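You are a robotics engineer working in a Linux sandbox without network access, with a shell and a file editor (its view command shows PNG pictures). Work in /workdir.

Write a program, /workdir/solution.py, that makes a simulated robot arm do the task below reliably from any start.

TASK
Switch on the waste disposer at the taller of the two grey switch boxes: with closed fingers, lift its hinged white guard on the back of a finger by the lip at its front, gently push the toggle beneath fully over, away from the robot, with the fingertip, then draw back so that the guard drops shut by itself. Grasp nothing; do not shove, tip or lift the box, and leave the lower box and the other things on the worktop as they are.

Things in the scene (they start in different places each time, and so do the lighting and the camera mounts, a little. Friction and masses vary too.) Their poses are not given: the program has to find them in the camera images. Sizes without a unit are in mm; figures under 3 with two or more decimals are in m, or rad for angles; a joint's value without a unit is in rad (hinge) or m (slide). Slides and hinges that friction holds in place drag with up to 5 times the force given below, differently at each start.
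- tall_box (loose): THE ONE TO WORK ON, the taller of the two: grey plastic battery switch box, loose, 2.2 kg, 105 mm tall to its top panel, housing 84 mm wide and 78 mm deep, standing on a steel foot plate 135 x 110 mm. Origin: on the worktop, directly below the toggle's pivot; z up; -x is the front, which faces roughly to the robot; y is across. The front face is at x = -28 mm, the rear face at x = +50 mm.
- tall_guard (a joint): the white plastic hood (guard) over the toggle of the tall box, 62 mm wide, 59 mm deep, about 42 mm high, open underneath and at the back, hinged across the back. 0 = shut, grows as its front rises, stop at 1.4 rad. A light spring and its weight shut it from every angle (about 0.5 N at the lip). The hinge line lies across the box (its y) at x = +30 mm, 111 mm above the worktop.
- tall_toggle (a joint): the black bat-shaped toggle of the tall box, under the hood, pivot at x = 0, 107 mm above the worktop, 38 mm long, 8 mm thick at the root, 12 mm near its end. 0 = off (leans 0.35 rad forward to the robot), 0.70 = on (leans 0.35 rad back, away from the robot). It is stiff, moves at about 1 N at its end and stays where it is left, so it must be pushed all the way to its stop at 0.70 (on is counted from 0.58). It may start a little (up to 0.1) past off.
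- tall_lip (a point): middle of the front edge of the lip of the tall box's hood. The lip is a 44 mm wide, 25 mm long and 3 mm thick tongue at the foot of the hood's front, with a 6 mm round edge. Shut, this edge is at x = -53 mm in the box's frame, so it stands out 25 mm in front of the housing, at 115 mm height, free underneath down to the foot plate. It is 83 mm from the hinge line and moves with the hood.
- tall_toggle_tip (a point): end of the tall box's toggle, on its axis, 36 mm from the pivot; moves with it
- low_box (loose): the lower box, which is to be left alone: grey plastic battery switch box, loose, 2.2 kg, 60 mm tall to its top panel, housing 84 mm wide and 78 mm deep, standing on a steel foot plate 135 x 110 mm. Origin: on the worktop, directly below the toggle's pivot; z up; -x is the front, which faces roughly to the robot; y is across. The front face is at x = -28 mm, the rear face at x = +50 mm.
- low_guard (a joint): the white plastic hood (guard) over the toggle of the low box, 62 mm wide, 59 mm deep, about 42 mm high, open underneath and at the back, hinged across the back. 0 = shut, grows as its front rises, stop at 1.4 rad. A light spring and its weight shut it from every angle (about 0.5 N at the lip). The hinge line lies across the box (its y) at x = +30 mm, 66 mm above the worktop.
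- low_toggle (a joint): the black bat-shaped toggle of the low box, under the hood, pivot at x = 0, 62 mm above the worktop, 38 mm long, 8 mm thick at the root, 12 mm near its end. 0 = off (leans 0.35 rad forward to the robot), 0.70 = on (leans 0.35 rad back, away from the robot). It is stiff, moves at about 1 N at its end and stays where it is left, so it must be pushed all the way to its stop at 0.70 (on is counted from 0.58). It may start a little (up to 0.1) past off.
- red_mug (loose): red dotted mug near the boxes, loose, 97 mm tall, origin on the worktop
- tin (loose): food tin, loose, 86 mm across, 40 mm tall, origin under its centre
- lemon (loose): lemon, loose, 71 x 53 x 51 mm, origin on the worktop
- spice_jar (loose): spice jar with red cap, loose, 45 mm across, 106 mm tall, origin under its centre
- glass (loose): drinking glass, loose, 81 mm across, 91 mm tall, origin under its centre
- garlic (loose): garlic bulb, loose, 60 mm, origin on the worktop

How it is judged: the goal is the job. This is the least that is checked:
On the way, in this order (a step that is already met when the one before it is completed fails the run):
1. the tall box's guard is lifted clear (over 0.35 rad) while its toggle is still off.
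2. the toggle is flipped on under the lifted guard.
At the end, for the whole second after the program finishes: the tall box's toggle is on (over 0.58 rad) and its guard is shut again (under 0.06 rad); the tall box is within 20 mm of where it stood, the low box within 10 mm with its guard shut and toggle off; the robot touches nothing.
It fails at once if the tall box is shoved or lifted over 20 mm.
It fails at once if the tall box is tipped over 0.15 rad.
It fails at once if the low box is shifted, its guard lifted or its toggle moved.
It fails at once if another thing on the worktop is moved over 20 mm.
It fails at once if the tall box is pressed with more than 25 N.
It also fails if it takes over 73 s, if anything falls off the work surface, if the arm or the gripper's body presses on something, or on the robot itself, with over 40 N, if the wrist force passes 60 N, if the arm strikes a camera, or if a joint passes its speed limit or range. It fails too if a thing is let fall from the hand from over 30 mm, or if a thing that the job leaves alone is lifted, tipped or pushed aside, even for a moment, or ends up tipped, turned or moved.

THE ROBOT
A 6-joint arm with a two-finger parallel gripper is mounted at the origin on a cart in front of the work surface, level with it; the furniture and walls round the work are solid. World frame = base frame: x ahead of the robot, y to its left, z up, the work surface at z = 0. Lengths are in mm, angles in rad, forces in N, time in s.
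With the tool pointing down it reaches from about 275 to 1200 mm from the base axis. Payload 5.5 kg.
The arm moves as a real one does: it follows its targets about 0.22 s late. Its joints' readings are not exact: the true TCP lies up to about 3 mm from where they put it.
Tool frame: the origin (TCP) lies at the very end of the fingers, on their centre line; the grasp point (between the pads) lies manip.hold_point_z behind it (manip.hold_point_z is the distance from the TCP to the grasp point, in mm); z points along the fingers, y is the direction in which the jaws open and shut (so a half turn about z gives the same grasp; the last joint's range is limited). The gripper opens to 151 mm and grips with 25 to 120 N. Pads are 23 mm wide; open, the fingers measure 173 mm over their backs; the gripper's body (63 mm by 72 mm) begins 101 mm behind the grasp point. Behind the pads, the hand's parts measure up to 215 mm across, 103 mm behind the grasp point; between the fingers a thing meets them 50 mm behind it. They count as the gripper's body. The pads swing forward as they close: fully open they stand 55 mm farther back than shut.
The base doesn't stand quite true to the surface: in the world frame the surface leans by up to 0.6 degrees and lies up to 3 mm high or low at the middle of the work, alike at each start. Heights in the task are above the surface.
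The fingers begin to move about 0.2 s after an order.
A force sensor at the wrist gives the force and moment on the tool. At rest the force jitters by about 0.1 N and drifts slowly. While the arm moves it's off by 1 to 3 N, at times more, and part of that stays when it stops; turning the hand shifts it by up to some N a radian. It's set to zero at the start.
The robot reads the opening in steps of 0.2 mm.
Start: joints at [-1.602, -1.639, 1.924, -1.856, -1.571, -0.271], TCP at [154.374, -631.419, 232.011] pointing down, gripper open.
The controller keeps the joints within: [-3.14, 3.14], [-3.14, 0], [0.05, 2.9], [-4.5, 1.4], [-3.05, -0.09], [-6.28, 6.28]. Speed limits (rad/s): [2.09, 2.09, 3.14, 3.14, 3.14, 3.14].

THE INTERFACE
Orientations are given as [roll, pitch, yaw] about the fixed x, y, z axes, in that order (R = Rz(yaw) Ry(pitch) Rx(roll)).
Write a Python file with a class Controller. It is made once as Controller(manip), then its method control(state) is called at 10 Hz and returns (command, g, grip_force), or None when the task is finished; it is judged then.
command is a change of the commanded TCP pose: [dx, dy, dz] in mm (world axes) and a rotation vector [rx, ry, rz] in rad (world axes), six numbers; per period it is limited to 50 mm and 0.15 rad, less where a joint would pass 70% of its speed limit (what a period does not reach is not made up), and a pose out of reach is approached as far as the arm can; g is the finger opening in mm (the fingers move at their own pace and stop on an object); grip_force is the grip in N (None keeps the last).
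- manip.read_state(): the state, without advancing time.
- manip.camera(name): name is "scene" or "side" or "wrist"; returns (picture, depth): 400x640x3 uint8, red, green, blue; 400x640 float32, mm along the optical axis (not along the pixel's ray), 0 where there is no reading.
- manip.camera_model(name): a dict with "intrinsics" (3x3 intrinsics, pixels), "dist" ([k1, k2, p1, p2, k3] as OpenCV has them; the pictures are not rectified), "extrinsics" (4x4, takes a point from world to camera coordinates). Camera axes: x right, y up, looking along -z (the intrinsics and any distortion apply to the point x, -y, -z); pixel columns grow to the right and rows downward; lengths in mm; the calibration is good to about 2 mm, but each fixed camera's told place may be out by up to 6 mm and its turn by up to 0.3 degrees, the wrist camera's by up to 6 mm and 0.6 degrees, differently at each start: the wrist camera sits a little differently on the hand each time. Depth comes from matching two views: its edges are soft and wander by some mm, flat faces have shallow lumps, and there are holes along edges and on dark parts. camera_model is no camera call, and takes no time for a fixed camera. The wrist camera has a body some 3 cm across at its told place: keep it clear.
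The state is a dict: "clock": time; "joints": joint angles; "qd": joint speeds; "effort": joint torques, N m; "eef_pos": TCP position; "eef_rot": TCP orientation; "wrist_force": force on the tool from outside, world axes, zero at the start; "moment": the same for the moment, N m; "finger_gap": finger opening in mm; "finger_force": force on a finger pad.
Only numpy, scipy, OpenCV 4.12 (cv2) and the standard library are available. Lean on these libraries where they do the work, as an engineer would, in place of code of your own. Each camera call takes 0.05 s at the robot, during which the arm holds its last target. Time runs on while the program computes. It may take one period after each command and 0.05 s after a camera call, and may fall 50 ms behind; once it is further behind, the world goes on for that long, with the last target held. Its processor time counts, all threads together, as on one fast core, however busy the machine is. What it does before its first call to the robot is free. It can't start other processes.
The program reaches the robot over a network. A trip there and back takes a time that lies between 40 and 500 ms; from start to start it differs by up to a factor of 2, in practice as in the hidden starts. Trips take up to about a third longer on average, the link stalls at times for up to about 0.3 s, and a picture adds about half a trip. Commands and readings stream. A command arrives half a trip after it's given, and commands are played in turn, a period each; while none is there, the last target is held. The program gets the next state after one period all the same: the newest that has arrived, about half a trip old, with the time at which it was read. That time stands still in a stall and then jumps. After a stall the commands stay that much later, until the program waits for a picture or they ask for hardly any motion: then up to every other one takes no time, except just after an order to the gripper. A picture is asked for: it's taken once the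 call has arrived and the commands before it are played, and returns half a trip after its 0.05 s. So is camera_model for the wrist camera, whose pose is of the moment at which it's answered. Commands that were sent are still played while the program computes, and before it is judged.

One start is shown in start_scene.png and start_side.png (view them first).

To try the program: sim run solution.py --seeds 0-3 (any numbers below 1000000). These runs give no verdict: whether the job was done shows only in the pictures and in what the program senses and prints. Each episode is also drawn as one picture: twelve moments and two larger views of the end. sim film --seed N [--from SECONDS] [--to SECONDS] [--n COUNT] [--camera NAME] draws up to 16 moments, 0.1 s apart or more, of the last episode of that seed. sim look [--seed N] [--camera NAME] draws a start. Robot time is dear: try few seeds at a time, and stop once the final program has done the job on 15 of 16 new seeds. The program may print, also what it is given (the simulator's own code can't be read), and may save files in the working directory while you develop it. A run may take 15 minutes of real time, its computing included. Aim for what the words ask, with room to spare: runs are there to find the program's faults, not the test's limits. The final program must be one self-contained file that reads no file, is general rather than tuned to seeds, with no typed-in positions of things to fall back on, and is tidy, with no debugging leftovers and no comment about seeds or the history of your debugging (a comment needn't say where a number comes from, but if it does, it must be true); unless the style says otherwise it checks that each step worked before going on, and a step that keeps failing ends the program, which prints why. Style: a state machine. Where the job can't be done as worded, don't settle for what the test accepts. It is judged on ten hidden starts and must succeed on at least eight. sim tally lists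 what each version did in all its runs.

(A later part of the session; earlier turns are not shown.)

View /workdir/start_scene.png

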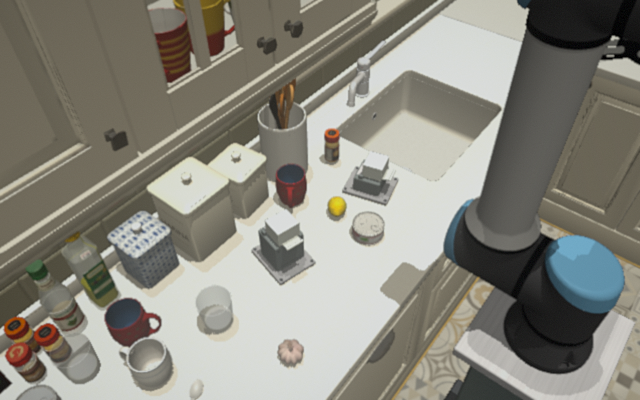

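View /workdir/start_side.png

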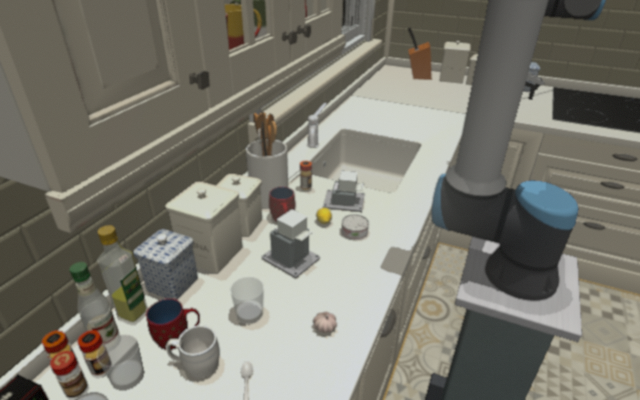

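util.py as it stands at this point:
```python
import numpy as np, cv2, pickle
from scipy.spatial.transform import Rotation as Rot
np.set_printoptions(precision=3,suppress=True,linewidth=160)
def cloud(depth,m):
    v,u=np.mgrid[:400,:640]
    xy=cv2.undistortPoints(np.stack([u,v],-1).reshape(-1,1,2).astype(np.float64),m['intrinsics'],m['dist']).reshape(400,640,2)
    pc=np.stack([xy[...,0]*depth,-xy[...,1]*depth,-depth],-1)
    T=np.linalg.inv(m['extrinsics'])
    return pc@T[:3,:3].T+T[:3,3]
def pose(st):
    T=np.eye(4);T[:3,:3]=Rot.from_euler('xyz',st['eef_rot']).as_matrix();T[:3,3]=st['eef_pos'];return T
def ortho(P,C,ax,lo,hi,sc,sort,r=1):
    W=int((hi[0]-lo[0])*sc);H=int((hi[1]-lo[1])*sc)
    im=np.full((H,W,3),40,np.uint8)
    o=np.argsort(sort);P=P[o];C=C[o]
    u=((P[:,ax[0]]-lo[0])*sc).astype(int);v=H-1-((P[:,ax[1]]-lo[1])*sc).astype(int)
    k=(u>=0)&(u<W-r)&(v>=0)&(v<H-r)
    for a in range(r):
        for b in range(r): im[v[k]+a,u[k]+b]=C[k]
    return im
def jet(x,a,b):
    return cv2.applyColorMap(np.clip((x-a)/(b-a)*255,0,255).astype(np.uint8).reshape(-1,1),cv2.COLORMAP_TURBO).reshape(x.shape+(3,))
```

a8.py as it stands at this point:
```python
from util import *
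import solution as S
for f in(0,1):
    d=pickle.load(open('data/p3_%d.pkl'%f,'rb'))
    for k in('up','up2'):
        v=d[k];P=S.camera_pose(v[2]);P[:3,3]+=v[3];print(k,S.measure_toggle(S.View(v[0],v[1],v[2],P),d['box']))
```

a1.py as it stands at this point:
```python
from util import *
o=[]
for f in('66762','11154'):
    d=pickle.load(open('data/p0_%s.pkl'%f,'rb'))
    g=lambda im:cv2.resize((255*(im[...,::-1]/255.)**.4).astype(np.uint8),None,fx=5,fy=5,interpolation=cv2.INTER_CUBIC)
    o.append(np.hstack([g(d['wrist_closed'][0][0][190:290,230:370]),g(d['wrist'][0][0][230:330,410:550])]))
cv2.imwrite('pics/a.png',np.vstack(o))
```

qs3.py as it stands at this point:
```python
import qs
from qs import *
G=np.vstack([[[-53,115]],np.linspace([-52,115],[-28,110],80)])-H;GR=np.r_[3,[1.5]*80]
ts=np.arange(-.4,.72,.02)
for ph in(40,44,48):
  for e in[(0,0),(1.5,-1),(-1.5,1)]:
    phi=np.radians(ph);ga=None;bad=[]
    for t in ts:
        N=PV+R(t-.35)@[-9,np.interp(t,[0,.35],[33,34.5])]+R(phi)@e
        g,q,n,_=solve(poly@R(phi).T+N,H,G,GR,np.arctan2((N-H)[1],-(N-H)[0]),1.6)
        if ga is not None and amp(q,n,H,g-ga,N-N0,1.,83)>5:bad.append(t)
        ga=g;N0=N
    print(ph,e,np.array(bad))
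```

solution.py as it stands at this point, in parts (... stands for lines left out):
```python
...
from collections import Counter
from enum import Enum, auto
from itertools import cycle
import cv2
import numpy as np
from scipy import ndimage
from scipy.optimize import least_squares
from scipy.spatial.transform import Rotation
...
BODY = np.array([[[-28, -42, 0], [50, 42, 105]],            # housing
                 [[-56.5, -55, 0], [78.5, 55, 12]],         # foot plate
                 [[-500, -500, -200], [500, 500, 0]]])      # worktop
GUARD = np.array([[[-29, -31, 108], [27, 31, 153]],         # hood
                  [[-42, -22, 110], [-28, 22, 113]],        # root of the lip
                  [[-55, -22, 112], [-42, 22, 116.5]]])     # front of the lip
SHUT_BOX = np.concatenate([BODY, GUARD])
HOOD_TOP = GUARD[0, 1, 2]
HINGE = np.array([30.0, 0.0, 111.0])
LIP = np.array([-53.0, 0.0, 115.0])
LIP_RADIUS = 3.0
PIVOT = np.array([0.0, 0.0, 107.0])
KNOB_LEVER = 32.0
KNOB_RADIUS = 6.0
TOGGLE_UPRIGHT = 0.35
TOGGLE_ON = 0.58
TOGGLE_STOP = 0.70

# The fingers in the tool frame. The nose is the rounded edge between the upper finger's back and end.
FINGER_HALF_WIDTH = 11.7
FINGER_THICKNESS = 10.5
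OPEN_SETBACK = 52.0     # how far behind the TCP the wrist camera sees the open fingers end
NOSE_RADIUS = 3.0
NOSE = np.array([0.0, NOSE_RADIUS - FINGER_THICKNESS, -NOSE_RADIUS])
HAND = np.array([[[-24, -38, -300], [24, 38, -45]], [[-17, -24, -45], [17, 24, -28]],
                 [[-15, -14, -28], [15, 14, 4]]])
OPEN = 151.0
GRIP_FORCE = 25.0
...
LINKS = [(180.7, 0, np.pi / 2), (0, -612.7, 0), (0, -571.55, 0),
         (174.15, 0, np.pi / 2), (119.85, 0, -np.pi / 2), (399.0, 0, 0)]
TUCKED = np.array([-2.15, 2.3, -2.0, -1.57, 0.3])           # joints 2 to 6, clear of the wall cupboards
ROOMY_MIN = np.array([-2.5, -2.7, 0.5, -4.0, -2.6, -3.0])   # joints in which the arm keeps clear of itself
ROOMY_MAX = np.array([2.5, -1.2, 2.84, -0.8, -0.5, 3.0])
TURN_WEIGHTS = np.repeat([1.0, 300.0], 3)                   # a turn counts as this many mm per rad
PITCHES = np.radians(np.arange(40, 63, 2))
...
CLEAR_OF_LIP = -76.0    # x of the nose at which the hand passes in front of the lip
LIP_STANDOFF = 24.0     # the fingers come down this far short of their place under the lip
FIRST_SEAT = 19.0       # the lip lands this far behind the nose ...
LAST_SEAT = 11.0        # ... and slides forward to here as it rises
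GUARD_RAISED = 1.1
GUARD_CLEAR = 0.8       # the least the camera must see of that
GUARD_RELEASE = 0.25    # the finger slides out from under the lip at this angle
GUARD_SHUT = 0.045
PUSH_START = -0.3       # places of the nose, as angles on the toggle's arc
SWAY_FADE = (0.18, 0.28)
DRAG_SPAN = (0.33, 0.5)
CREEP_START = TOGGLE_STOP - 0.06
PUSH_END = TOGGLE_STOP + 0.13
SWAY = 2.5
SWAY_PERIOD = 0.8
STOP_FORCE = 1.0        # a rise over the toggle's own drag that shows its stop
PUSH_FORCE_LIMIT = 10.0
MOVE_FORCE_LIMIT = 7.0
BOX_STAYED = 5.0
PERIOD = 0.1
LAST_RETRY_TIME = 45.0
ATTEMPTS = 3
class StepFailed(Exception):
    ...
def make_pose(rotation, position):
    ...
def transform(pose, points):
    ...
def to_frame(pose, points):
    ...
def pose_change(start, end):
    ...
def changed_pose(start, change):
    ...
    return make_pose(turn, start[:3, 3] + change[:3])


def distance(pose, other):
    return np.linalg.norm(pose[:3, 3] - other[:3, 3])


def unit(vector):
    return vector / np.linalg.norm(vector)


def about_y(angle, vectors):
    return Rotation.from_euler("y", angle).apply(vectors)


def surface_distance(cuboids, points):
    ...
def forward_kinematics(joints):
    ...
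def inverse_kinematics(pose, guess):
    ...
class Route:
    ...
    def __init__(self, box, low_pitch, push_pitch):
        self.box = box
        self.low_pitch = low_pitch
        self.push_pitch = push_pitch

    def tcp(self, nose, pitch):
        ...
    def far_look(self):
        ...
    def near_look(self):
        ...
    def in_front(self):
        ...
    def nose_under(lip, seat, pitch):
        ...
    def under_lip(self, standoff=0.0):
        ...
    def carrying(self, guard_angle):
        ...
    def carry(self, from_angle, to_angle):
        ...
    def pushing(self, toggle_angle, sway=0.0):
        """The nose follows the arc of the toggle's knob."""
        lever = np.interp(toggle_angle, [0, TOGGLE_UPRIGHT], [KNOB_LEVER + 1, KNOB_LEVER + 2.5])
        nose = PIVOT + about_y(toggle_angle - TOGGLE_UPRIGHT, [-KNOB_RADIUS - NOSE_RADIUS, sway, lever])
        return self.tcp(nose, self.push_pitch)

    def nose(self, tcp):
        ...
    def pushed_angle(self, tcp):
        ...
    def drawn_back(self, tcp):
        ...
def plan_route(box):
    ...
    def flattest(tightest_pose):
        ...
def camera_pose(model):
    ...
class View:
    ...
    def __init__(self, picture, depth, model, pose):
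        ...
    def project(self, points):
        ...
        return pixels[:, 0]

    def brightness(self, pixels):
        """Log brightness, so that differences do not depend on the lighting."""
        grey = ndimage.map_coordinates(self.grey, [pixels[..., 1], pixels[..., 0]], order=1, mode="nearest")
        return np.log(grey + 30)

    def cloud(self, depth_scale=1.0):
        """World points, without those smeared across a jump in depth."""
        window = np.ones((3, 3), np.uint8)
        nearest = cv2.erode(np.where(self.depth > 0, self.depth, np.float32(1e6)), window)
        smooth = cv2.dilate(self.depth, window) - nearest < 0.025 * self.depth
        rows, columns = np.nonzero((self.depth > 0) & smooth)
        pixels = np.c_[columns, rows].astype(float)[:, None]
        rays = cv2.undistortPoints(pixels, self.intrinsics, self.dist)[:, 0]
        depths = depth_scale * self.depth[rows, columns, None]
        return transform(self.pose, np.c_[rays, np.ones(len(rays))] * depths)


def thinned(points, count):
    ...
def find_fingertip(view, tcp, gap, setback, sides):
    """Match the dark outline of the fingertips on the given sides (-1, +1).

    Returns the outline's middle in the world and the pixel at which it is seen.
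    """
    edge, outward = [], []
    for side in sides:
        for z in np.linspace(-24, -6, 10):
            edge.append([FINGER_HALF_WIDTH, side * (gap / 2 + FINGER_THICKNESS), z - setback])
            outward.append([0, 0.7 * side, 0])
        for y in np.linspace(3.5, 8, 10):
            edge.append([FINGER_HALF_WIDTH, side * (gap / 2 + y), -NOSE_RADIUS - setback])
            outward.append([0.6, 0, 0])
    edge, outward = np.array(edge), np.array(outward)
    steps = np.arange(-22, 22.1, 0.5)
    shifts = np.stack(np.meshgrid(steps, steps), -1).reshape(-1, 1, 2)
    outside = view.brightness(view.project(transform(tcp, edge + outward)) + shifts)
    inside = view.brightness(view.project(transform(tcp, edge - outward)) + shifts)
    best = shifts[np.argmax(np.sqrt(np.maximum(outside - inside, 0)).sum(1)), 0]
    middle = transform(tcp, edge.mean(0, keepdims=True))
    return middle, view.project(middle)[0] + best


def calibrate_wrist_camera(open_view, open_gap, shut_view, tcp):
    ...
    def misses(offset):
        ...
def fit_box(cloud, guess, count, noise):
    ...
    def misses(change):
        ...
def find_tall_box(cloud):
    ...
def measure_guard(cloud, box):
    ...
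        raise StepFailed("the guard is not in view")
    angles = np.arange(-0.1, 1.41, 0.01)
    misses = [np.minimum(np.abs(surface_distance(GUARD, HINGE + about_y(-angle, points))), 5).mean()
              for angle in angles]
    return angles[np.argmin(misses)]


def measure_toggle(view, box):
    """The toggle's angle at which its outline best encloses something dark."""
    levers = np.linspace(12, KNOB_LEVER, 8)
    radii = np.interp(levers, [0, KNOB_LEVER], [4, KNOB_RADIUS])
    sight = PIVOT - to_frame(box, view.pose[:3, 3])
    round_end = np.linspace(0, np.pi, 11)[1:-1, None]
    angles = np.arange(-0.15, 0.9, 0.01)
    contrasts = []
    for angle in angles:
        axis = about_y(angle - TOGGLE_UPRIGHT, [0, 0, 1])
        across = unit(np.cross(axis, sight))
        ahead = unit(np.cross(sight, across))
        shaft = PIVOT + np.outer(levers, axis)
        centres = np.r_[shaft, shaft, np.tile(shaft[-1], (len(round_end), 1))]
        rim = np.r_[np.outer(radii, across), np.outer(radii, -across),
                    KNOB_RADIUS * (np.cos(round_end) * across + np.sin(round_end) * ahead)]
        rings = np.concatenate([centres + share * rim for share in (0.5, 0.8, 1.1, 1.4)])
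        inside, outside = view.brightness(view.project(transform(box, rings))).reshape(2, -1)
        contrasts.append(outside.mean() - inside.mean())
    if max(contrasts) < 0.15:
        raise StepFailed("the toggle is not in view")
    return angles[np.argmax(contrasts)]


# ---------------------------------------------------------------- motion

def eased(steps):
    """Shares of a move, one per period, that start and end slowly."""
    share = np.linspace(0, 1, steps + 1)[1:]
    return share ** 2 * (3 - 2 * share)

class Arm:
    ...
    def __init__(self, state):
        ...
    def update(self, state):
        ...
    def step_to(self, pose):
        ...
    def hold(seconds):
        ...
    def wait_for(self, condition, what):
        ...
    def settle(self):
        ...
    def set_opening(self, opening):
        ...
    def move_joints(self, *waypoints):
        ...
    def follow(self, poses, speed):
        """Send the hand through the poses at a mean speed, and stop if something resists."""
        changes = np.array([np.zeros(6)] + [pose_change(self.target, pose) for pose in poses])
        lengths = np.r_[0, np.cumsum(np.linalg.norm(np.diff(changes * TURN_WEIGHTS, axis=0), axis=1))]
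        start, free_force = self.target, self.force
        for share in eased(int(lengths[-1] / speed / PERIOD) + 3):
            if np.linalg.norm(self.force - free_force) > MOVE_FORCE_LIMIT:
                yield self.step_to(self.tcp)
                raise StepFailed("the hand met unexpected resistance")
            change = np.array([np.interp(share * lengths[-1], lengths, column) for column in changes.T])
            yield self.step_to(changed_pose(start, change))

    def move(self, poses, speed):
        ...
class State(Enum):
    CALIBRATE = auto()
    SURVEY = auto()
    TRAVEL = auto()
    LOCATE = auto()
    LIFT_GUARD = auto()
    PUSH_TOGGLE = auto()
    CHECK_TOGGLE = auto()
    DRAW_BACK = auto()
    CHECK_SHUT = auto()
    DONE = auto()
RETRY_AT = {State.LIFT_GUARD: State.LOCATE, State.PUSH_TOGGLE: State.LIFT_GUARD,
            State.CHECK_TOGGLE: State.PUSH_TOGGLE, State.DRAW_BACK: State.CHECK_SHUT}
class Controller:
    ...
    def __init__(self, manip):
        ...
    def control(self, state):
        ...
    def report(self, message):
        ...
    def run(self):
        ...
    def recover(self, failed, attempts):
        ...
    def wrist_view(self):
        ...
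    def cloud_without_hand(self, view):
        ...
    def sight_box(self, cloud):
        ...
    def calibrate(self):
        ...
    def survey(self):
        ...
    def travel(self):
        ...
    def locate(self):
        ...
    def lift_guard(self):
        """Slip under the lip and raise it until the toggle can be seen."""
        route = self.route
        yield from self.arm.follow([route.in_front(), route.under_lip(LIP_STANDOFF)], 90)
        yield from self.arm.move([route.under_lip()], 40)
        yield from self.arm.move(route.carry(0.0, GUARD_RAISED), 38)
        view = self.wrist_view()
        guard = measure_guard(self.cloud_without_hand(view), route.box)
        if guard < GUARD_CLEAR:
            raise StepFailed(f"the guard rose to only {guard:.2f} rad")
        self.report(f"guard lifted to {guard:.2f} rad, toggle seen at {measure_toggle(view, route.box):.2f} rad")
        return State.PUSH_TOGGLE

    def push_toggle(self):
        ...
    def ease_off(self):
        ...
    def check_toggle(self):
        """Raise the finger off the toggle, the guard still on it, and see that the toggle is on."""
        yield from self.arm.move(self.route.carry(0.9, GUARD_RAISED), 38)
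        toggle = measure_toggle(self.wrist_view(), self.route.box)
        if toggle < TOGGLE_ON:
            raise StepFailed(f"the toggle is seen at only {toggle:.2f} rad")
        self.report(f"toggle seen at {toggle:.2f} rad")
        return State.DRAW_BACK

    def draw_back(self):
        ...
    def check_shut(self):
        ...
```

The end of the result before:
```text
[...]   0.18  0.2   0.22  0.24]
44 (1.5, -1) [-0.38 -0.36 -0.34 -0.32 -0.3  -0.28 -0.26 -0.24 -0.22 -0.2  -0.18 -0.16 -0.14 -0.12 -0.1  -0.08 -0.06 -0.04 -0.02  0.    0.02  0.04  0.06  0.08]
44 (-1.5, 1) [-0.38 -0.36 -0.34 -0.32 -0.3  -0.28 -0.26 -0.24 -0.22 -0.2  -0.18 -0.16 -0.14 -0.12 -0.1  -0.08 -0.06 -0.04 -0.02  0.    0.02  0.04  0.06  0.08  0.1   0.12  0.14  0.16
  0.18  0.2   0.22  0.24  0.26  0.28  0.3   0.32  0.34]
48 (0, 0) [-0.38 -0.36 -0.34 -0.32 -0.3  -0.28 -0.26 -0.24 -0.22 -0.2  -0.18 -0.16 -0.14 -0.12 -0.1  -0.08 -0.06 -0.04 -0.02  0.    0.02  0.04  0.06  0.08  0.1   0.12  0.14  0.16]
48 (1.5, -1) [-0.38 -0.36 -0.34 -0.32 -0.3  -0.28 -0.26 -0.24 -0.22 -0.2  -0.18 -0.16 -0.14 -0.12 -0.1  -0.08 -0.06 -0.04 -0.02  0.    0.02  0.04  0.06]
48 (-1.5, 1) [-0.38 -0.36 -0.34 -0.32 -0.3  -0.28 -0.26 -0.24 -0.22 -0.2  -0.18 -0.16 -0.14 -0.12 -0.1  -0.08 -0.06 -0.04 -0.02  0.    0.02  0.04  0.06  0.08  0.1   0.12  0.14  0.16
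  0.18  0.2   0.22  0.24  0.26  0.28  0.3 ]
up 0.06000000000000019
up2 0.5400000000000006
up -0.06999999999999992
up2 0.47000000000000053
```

```bash
cd /workdir; sed -i 's/if ga is not None and amp/if ga is not None and np.linalg.norm(q-H)>79 and amp/; s/print(ph,e,np.array(bad))/print(ph,e,np.round(bad[:1]+bad[-1:],2))/' qs3.py; python3 qs3.py
cat > a8.py <<'E'
from util import *
import solution as S
rows=[]
for f in(0,1):
    d=pickle.load(open('data/p3_%d.pkl'%f,'rb'));o=[]
    for k,t in(('up',0),('up2',.7)):
        v=d[k];P=S.camera_pose(v[2]);P[:3,3]+=v[3];V=S.View(v[0],v[1],v[2],P);pr=lambda X:V.project(S.transform(d['box'],np.atleast_2d(X)))
        c=pr(S.PIVOT)[0].astype(int)-[60,25];im=cv2.resize(v[0][c[1]:c[1]+60,c[0]:c[0]+80,::-1],None,fx=10,fy=10,interpolation=cv2.INTER_CUBIC);im=(255*(im/255.)**.6).astype(np.uint8)
        for l,r in((0,1),(8,4),(20,5),(32,6)):
            X=S.PIVOT+S.about_y(t-.35,[0,0,l]);z=S.to_frame(P,S.transform(d['box'],X))[2]
            cv2.circle(im,tuple(((pr(X)[0]-c+.5)*10).astype(int)),int(r*3470/z),(0,0,255))
        o.append(im)
    rows.append(np.hstack(o))
cv2.imwrite('pics/a.png',np.vstack(rows))
E
python3 a8.py
```

View /workdir/pics/a.png

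```text
40 (0, 0) [-0.38  0.28]
40 (1.5, -1) [-0.38  0.16]
40 (-1.5, 1) [-0.2   0.18]
44 (0, 0) [-0.38  0.24]
44 (1.5, -1) [-0.38  0.08]
44 (-1.5, 1) [-0.38  0.34]
48 (0, 0) [-0.38  0.16]
48 (1.5, -1) [-0.38  0.06]
48 (-1.5, 1) [-0.38  0.3 ]
```

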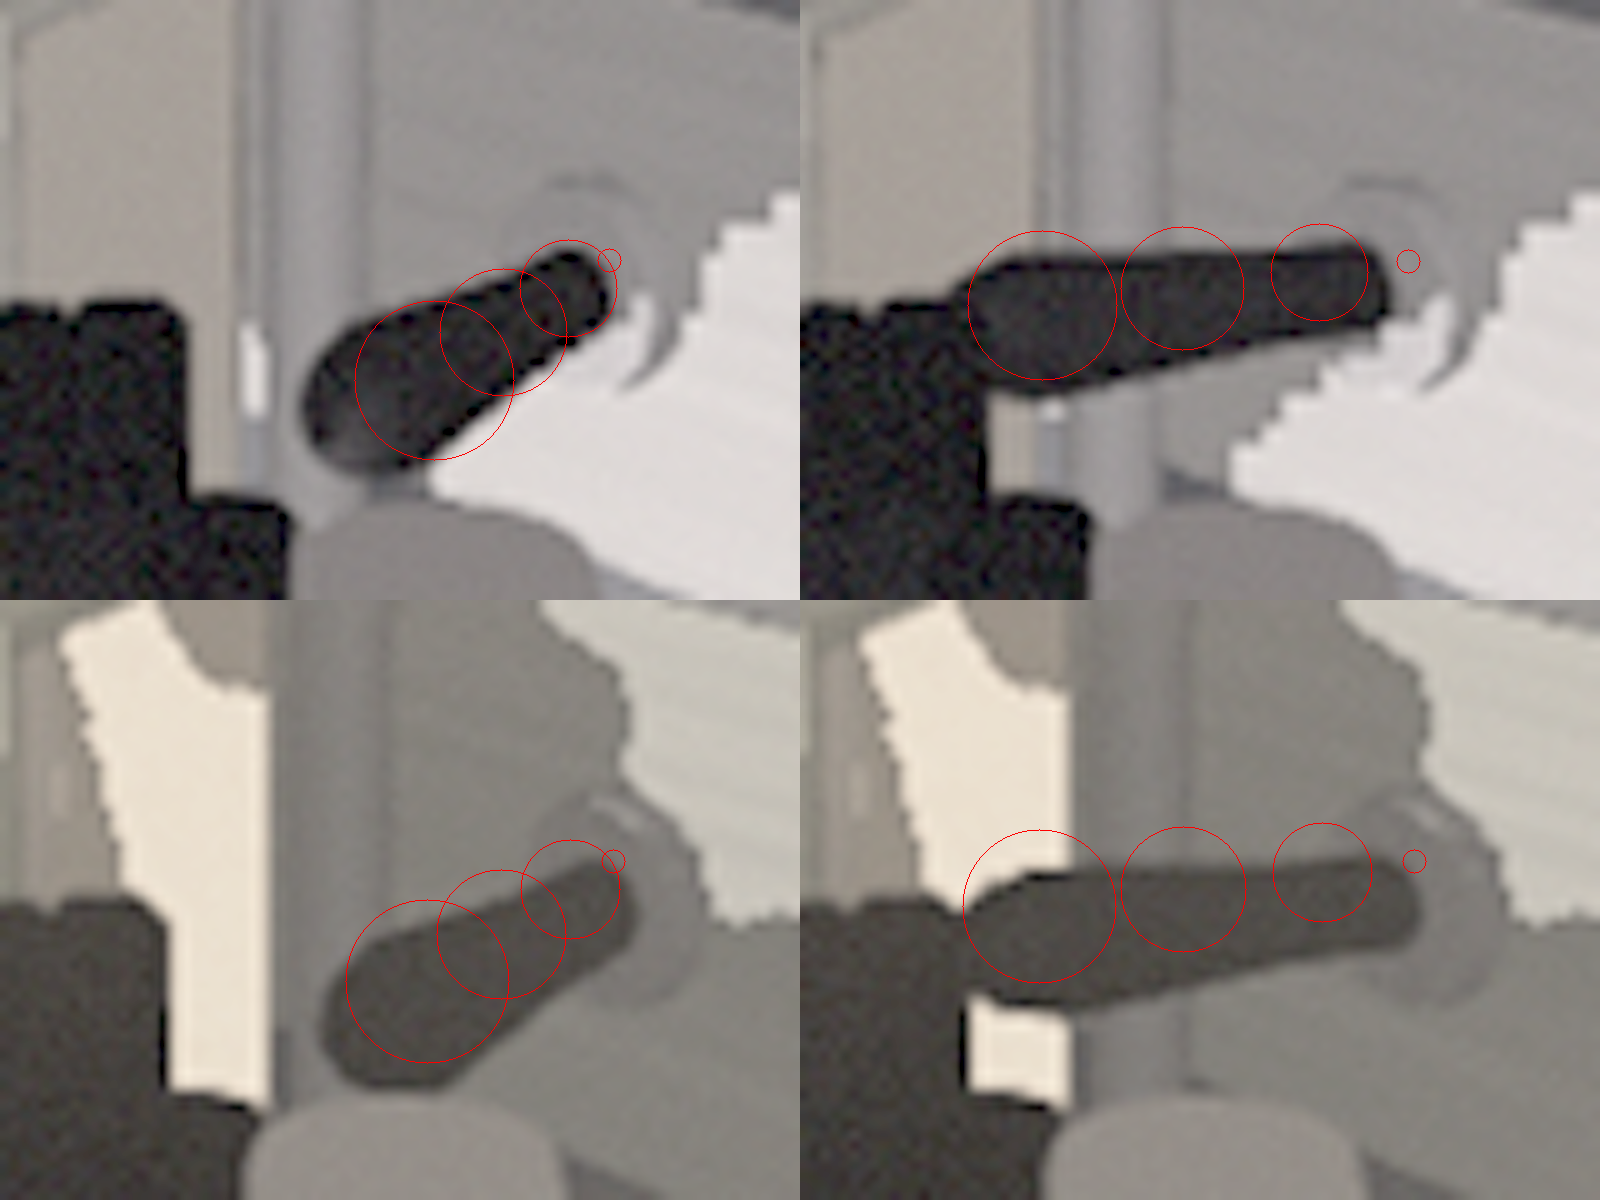

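```bash
cd /workdir; python3 - <<'E'
s=open('solution.py').read()
def rep(a,b):
    global s
    assert s.count(a)==1,a
    s=s.replace(a,b)
a=s.index('def measure_toggle');b=s.index('# ---------------------------------------------------------------- motion')
s=s[:a]+'''def measure_toggle(view, box):
    """Match the toggle's dark outline: its angle, and how far across the box it is from where expected."""
    turns = np.linspace(0, 2 * np.pi, 24, endpoint=False)
    surface = np.array([[radius * np.cos(turn), radius * np.sin(turn), lever]
                        for lever, radius in TOGGLE_PROFILE for turn in turns])
    matches = []
    for angle in np.arange(-0.16, 0.9, 0.02):
        pixels = view.project(transform(box, PIVOT + about_y(angle - TOGGLE_UPRIGHT, surface)))
        hull = cv2.convexHull(pixels.astype(np.float32))[:, 0]
        hull = np.r_[hull, hull[:1]]
        outline = along_polyline(hull, np.linspace(0, 1, 50, endpoint=False))
        normals = (np.roll(outline, -1, 0) - np.roll(outline, 1, 0))[:, ::-1] * [1, -1]
        normals /= np.linalg.norm(normals, axis=1, keepdims=True)
        matches.append((*view.match_dark_outline(outline - normals, outline + normals, 6), angle))
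    contrast, shift, angle = max(matches, key=lambda match: match[0])
    if contrast < 0.3:
        raise StepFailed("the toggle is not in view")
    pivot, beside = view.project(transform(box, np.array([PIVOT, PIVOT + [0, 1, 0]])))
    return angle, shift @ (beside - pivot) / np.sum((beside - pivot) ** 2)


'''+s[b:]
rep("def unit(vector):\n    return vector / np.linalg.norm(vector)\n",'''def path_lengths(vertices):
    return np.r_[0, np.cumsum(np.linalg.norm(np.diff(vertices, axis=0), axis=1))]


def along_polyline(vertices, shares):
    """The points at the given shares of a polyline's length."""
    lengths = path_lengths(vertices)
    return np.stack([np.interp(shares * lengths[-1], lengths, column) for column in vertices.T], -1)
''')
rep('''    def cloud(self''','''    def match_dark_outline(self, inside, outside, reach):
        """Slide pairs of pixels that straddle an outline: the best contrast and the shift that gives it."""
        steps = np.arange(-reach, reach + 0.1, 0.5)
        shifts = np.stack(np.meshgrid(steps, steps), -1).reshape(-1, 1, 2)
        rise = self.brightness(outside + shifts) - self.brightness(inside + shifts)
        contrasts = np.sqrt(np.maximum(rise, 0)).mean(1)
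        return contrasts.max(), shifts[np.argmax(contrasts), 0]

    def cloud(self''')
a=s.index("    steps = np.arange(-22");b=s.index("    middle = transform")
s=s[:a]+'''    _, shift = view.match_dark_outline(view.project(transform(tcp, edge - outward)),
                                       view.project(transform(tcp, edge + outward)), 24)
'''+s[b:]
rep("[0] + best","[0] + shift")
rep("KNOB_LEVER = 32.0","TOGGLE_PROFILE = [(4, 3.6), (32, 5.7), (36, 4.5), (39, 2.0)]    # (distance from the pivot, radius)\nKNOB_LEVER = 32.0")
rep('''        """The nose follows the arc of the toggle's knob."""
        lever = np.interp(toggle_angle, [0, TOGGLE_UPRIGHT], [KNOB_LEVER + 1, KNOB_LEVER + 2.5])
        nose = PIVOT + about_y(toggle_angle - TOGGLE_UPRIGHT, [-KNOB_RADIUS - NOSE_RADIUS, sway, lever])
        return self.tcp(nose, self.push_pitch)
''','''        """The nose follows the arc of the toggle's knob; negative angles give a level run-up to it."""
        on_arc, run_up = max(toggle_angle, 0.0), min(toggle_angle, 0.0) * KNOB_LEVER
        lever = np.interp(on_arc, [0, TOGGLE_UPRIGHT], [KNOB_LEVER + 1, KNOB_LEVER + 2.5])
        nose = PIVOT + about_y(on_arc - TOGGLE_UPRIGHT, [-KNOB_RADIUS - NOSE_RADIUS, 0, lever])
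        return self.tcp(nose + [run_up, self.toggle_y + sway, 0], self.push_pitch)
''')
rep("        self.push_pitch = push_pitch\n","        self.push_pitch = push_pitch\n        self.toggle_y = 0.0\n")
rep('''        self.report(f"guard lifted to {guard:.2f} rad, toggle seen at {measure_toggle(view, route.box):.2f} rad")
''','''        toggle, route.toggle_y = measure_toggle(view, route.box)
        self.report(f"guard lifted to {guard:.2f} rad, toggle seen at {toggle:.2f} rad, {route.toggle_y:.1f} mm aside")
''')
rep("toggle = measure_toggle(self","toggle, _ = measure_toggle(self")
rep('''        changes = np.array([np.zeros(6)] + [pose_change(self.target, pose) for pose in poses])
        lengths = np.r_[0, np.cumsum(np.linalg.norm(np.diff(changes * TURN_WEIGHTS, axis=0), axis=1))]
        start, free_force = self.target, self.force
        for share in eased(int(lengths[-1] / speed / PERIOD) + 3):
''','''        start, free_force = self.target, self.force
        path = np.array([pose_change(start, pose) for pose in [start, *poses]]) * TURN_WEIGHTS
        steps = int(path_lengths(path)[-1] / speed / PERIOD) + 3
        for change in along_polyline(path, eased(steps)) / TURN_WEIGHTS:
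''')
rep("            change = np.array([np.interp(share * lengths[-1], lengths, column) for column in changes.T])\n","")
rep("(0.18, 0.28)","(0.2, 0.3)");rep("(0.33, 0.5)","(0.34, 0.52)")
open('solution.py','w').write(s)
E
cat > a8.py <<'E'
from util import *
import solution as S,time
for f in('p3_0','p3_1','p2_1'):
    d=pickle.load(open('data/%s.pkl'%f,'rb'))
    for k in('up','up2'):
        t=time.time();v=d[k];P=S.camera_pose(v[2]);P[:3,3]+=v[3];print(k,S.measure_toggle(S.View(v[0],v[1],v[2],P),d['box']),time.time()-t)
E
python3 a8.py
```

```text
up (np.float64(0.0999999999999999), np.float64(2.212002651109181)) 0.1163780689239502
up2 (np.float64(0.6999999999999995), np.float64(1.7310813785023729)) 0.10246443748474121
up (np.float64(0.07999999999999988), np.float64(3.3933357591632762)) 0.1030433177947998
up2 (np.float64(0.7599999999999995), np.float64(3.3555223945553596)) 0.10219931602478027
up (np.float64(0.0999999999999999), np.float64(2.0522917392573135)) 0.10620856285095215
up2 (np.float64(0.13999999999999982), np.float64(2.4703544963874653)) 0.10363101959228516
```

```bash
cd /workdir; cat solution.py dev_tail.py > dev.py; sim run dev.py --seeds 2-5
```

```text
seed 2: ran (48.07 s, 1.42 s of it while the program computed)
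  peaks (forces smoothed over 0.04 s; joint_speed as a share of its limit): {'wrist_N': 7.68, 'joint_speed': 0.24}
  printed:
      3.0 s  wrist camera is [ 5.7 -0.8 -2.3] mm from its told place
     11.7 s  tall box at [ 586.4 -124.6    1.4], depth scale 1.0077, fingers pitched 0.87 to lift and 0.73 to push
     20.0 s  guard lifted to 1.18 rad, toggle seen at 0.10 rad, 3.0 mm aside
     37.4 s  stop felt at 0.71 rad, after a drag of 3.0 N
     40.9 s  toggle seen at 0.76 rad
     46.4 s  done: guard at 0.01 rad, box seen 0.7 mm from where it stood
    data/d_586_-124.pkl
seed 3: ran (49.29 s, 1.56 s of it while the program computed)
  peaks (forces smoothed over 0.04 s; joint_speed as a share of its limit): {'wrist_N': 6.47, 'joint_speed': 0.24}
  printed:
      3.1 s  wrist camera is [0.6 0.3 2. ] mm from its told place
     12.8 s  tall box at [ 560.  -185.1    3.4], depth scale 1.0018, fingers pitched 0.70 to lift and 0.70 to push
     21.0 s  guard lifted to 1.20 rad, toggle seen at 0.10 rad, -1.3 mm aside
     38.5 s  stop felt at 0.71 rad, after a drag of 1.7 N
     42.3 s  toggle seen at 0.70 rad
     47.6 s  done: guard at 0.01 rad, box seen 2.8 mm from where it stood
    data/d_560_-185.pkl
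seed 4: ran (42.3 s, 1.48 s of it while the program computed)
  peaks (forces smoothed over 0.04 s; joint_speed as a share of its limit): {'wrist_N': 7.33, 'joint_speed': 0.26}
  printed:
      2.6 s  wrist camera is [ 0.2  0.4 -4.8] mm from its told place
     11.5 s  tall box at [ 602.5 -146.1   -0. ], depth scale 1.0065, fingers pitched 0.87 to lift and 0.73 to push
     19.5 s  guard lifted to 1.20 rad, toggle seen at 0.10 rad, 0.4 mm aside
     32.2 s  stop felt at 0.64 rad, after a drag of 3.6 N
     35.3 s  toggle seen at 0.68 rad
     40.7 s  done: guard at 0.01 rad, box seen 0.3 mm from where it stood
    data/d_602_-146.pkl
seed 5: ran (47.77 s, 1.77 s of it while the program computed)
  peaks (forces smoothed over 0.04 s; joint_speed as a share of its limit): {'wrist_N': 6.78, 'joint_speed': 0.23}
  printed:
      3.1 s  wrist camera is [-3.3 -1.1 -3. ] mm from its told place
     12.4 s  tall box at [ 556.  -192.9    0.8], depth scale 1.0034, fingers pitched 0.91 to lift and 0.77 to push
     21.0 s  guard lifted to 1.18 rad, toggle seen at 0.06 rad, 1.3 mm aside
     36.6 s  stop felt at 0.68 rad, after a drag of 2.3 N
     40.3 s  toggle seen at 0.76 rad
     46.0 s  done: guard at 0.01 rad, box seen 1.6 mm from where it stood
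    data/d_556_-192.pkl
seed 2 drawn, picture: /workdir/pics/film_12_2.png
seed 3 drawn, picture: /workdir/pics/film_12_3.png
seed 4 drawn, picture: /workdir/pics/film_12_4.png
seed 5 drawn, picture: /workdir/pics/film_12_5.png
4 run
```

```bash
cd /workdir; cat > a9.py <<'E'
from util import *
import solution as S,glob,sys,os
rows=[]
for f in sorted(glob.glob('data/d_*.pkl'),key=os.path.getmtime)[-int(sys.argv[1]):]:
    d=pickle.load(open(f,'rb'));L=np.array(d['log']);box=d['box']
    V=[S.View(np.dstack([v[0]]*3),*v[1:4]) for v in d['views']]
    a,b=np.mgrid[-45:45:.5,-60:60:.5];P=np.stack([b*.7,a-10,70+b*.7],-1).reshape(-1,3)
    I=[cv2.remap(v.grey,v.project(S.transform(box,P)).reshape(a.shape+(2,)).astype('f'),None,cv2.INTER_CUBIC) for v in(V[3],V[-1])]
    w=cv2.findTransformECC(I[0],I[1],np.eye(2,3,dtype='f'),cv2.MOTION_TRANSLATION)[1][:,2]/2
    k=float(d['msg'][1].split('scale ')[1][:6]);ys=[]
    for i in(3,-1):
        c=V[i].cloud(k);c=c[S.surface_distance(S.HAND,S.to_frame(d['views'][i][4],c))>0]
        for dy in(-3,3):
            g=box.copy();g[:3,3]+=box[:3,1]*dy;B=S.fit_box(c,g,2500,1.)[0];ys+=[S.to_frame(box,S.transform(B,np.array([[0,0,0.],[0,0,107]])))[:,1].round(1)]
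    print(f,'image shift mm',w,*ys,'qmax',L[:,9].max())
    im=np.full((220,1500,3),255,np.uint8)
    for y in range(-8,5,2):cv2.line(im,(0,70-y*16),(1500,70-y*16),(200,200,200) if y else (0,0,0))
    for j,c in zip((4,5,6),((0,0,255),(0,160,0),(255,0,0))):cv2.polylines(im,[np.c_[L[:,0]*27,70-L[:,j]*16].astype(np.int32)],False,c)
    rows.append(np.hstack([im,np.dstack([cv2.resize(d['views'][-2][0][140:250,250:410],None,fx=2,fy=2)]*3)]))
cv2.imwrite('pics/a.png',np.vstack(rows))
E
python3 a9.py 4
```

View /workdir/pics/a.png

View /workdir/pics/film_12_5.png

```text
data/d_602_-146.pkl image shift mm [-1.433 -0.081] [0.9 0.9] [0.1 0.3] [0.4 0.2] [-0.3 -0.4] qmax 2.817022751568754
data/d_556_-192.pkl image shift mm [0.011 0.11 ] [0.3 0.1] [0.7 0.6] [-0.3 -0.4] [0.7 0.7] qmax 2.7939153888924055
data/d_560_-185.pkl image shift mm [1.216 0.057] [-3.4 -3.5] [-0.9 -0.8] [-0.1 -0. ] [-2.6 -2.7] qmax 2.8368906249969403
data/d_586_-124.pkl image shift mm [-3.824 -0.306] [0.6 0.6] [0.3 0.4] [0.9 0.8] [0.7 0.8] qmax 2.782204281710819
```

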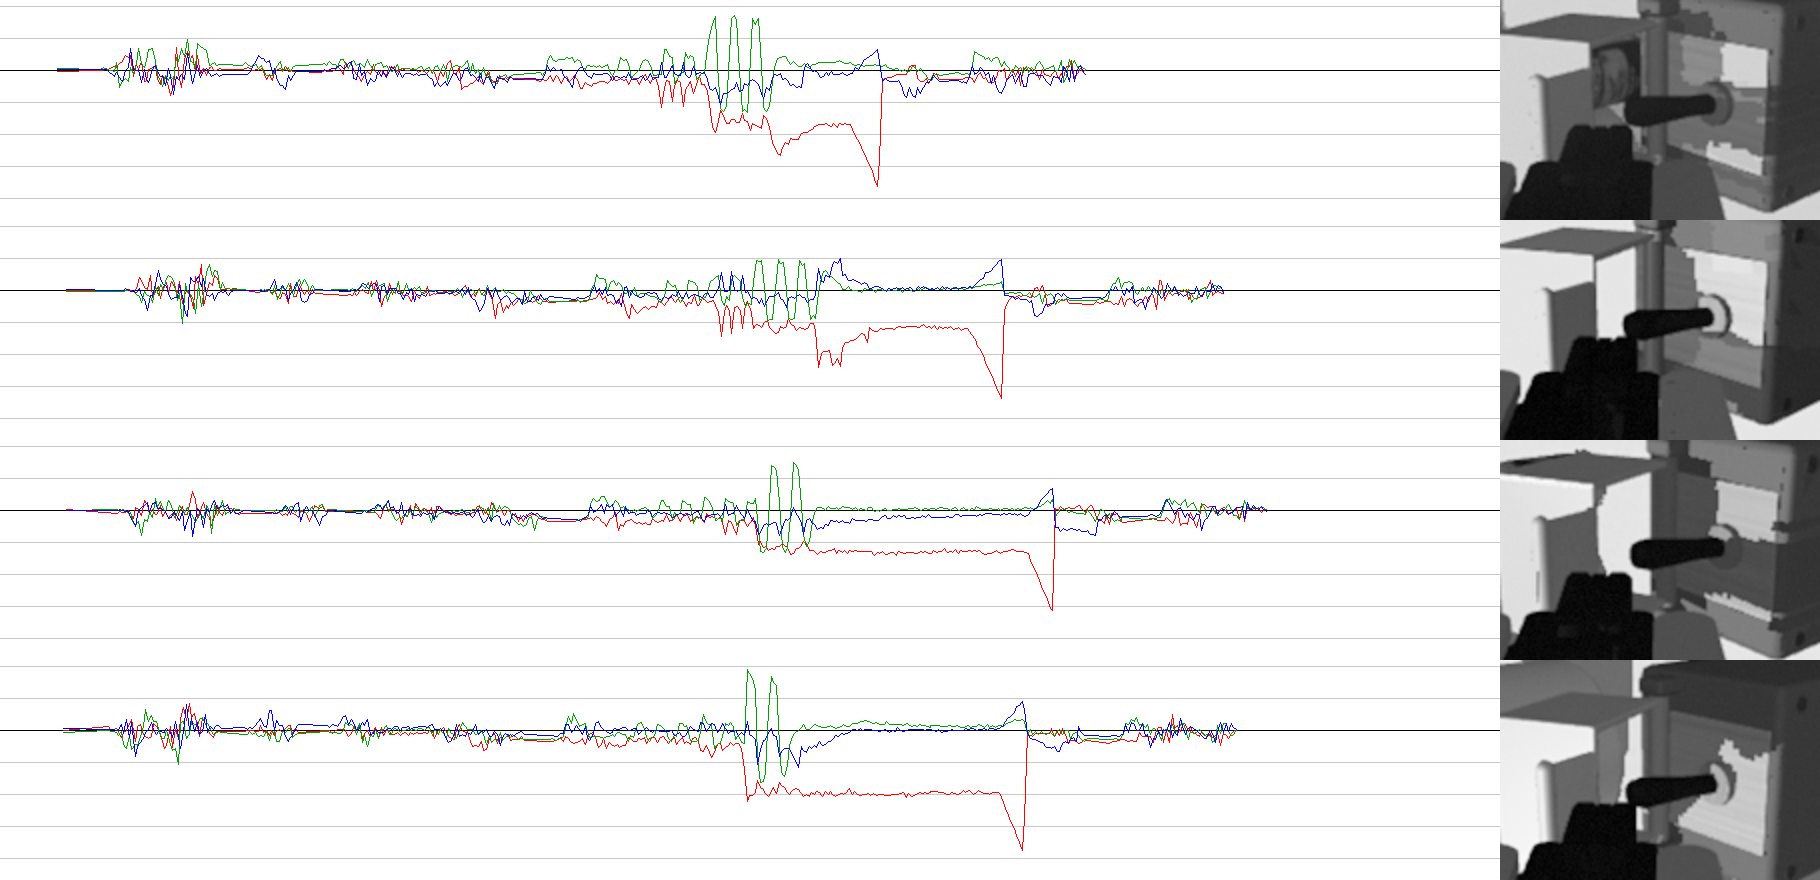

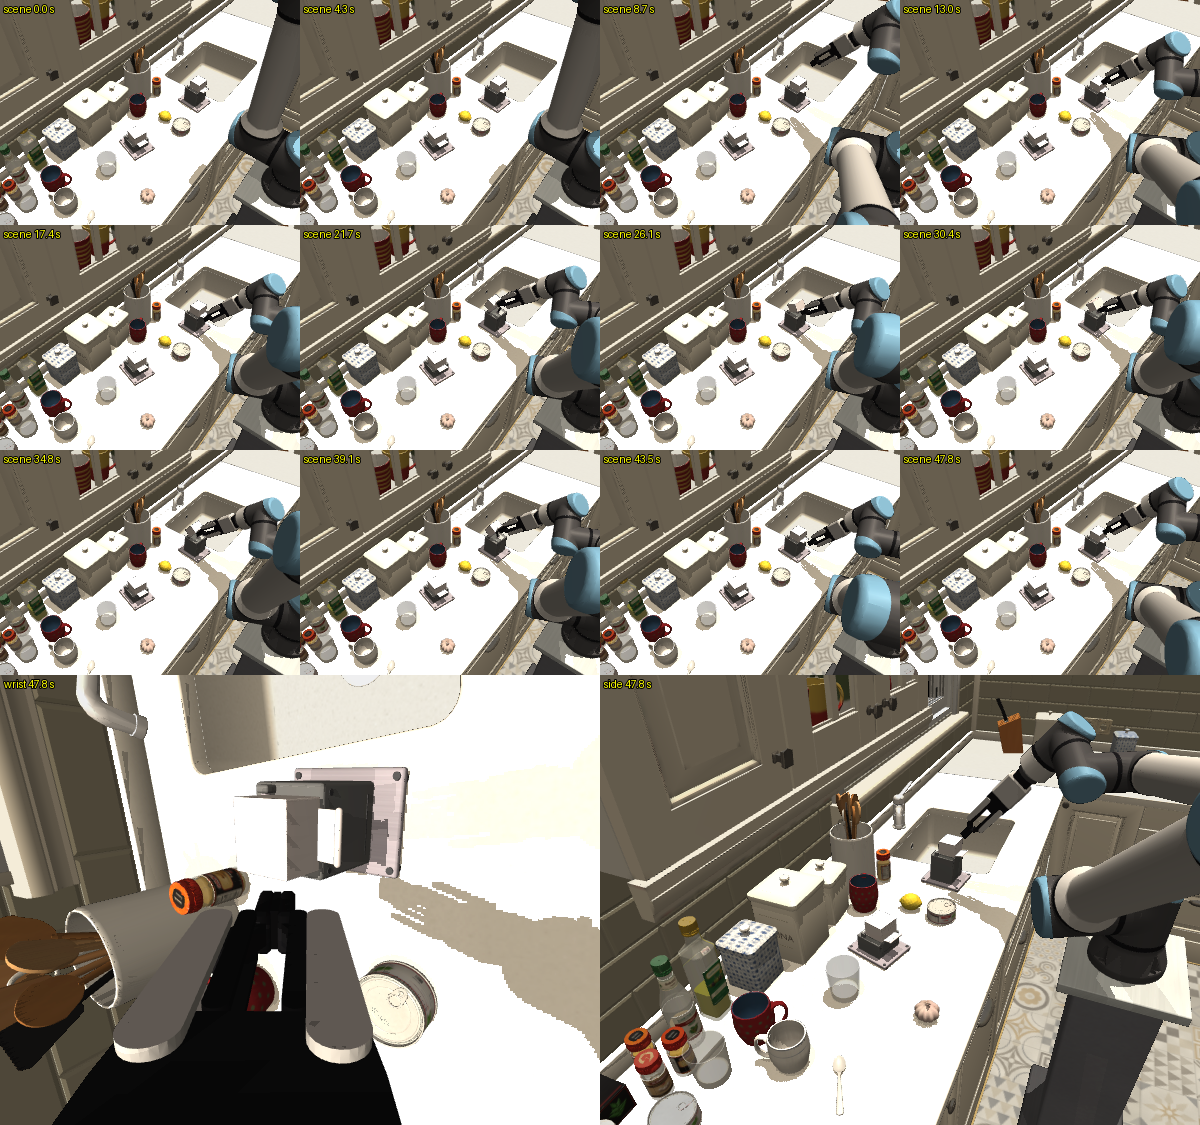

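```bash
cd /workdir; cat > a10.py <<'E'
from util import *
import solution as S,glob,sys,os
rows=[]
for f in sorted(glob.glob('data/d_*.pkl'),key=os.path.getmtime)[-int(sys.argv[1]):]:
    d=pickle.load(open(f,'rb'));L=np.array(d['log']);box=d['box']
    V=[S.View(np.dstack([v[0]]*3),*v[1:4]) for v in d['views']];k=float(d['msg'][1].split('scale ')[1][:6]);ap=[];ym=[];fr=[]
    for i in range(2,len(V)):
        c=V[i].cloud(k);F=S.to_frame(d['views'][i][4],c);m=(abs(F[:,1])<1.5)&(abs(F[:,0])<8)&(abs(F[:,2]+37)<8);ap.append(np.median(F[m,2]))
        B=S.to_frame(box,c[S.surface_distance(S.HAND,F)>0]);fr.append(np.median(B[(abs(B[:,0]+28)<5)&(abs(B[:,1])<35)&(abs(B[:,2]-80)<18),0]))
        if i in(2,3,len(V)-1):h=B[(B[:,2]>125)&(abs(S.surface_distance(S.GUARD,B))<5)];ym.append(np.percentile(h[:,1],[5,95]).mean())
    print(f,k,'apex',np.round(ap,1),'front',np.round(fr,1),'ymid',np.round(ym,1),d['msg'][2][-14:],d['msg'][3][:20])
    a,b=[d['views'][i][0][70:230,220:460] for i in(3,-1)];rows.append(cv2.resize(np.hstack([np.dstack([a]*3),np.dstack([b]*3),np.dstack([a,b,b])]),None,fx=2.5,fy=2.5))
cv2.imwrite('pics/a.png',np.vstack(rows))
E
python3 a10.py 4
```

View /workdir/pics/a.png

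```text
data/d_602_-146.pkl 1.0065 apex [-35.  -35.1 -34.9 -35.1 -35. ] front [-28.1 -28.3 -28.7 -28.7 -28.2] ymid [ 1.3 -0.3 -0.4] , 0.4 mm aside stop felt at 0.64 ra
data/d_556_-192.pkl 1.0034 apex [-35.5 -35.5 -35.4 -35.4 -35.3] front [-27.8 -28.3 -28.3 -28.3 -28.4] ymid [ 2.3  0.6 -0.3] , 1.3 mm aside stop felt at 0.68 ra
data/d_560_-185.pkl 1.0018 apex [-35.8 -35.9 -36.  -35.9 -35.8] front [-27.4 -28.4 -28.7 -28.6 -28.5] ymid [-0.9 -2.3 -2.1]  -1.3 mm aside stop felt at 0.71 ra
data/d_586_-124.pkl 1.0077 apex [-36.6 -36.5 -36.6 -36.5 -36.5] front [-28.5 -28.3 -28.2 -28.2 -28.1] ymid [3.3 1.4 1.2] , 3.0 mm aside stop felt at 0.71 ra
```

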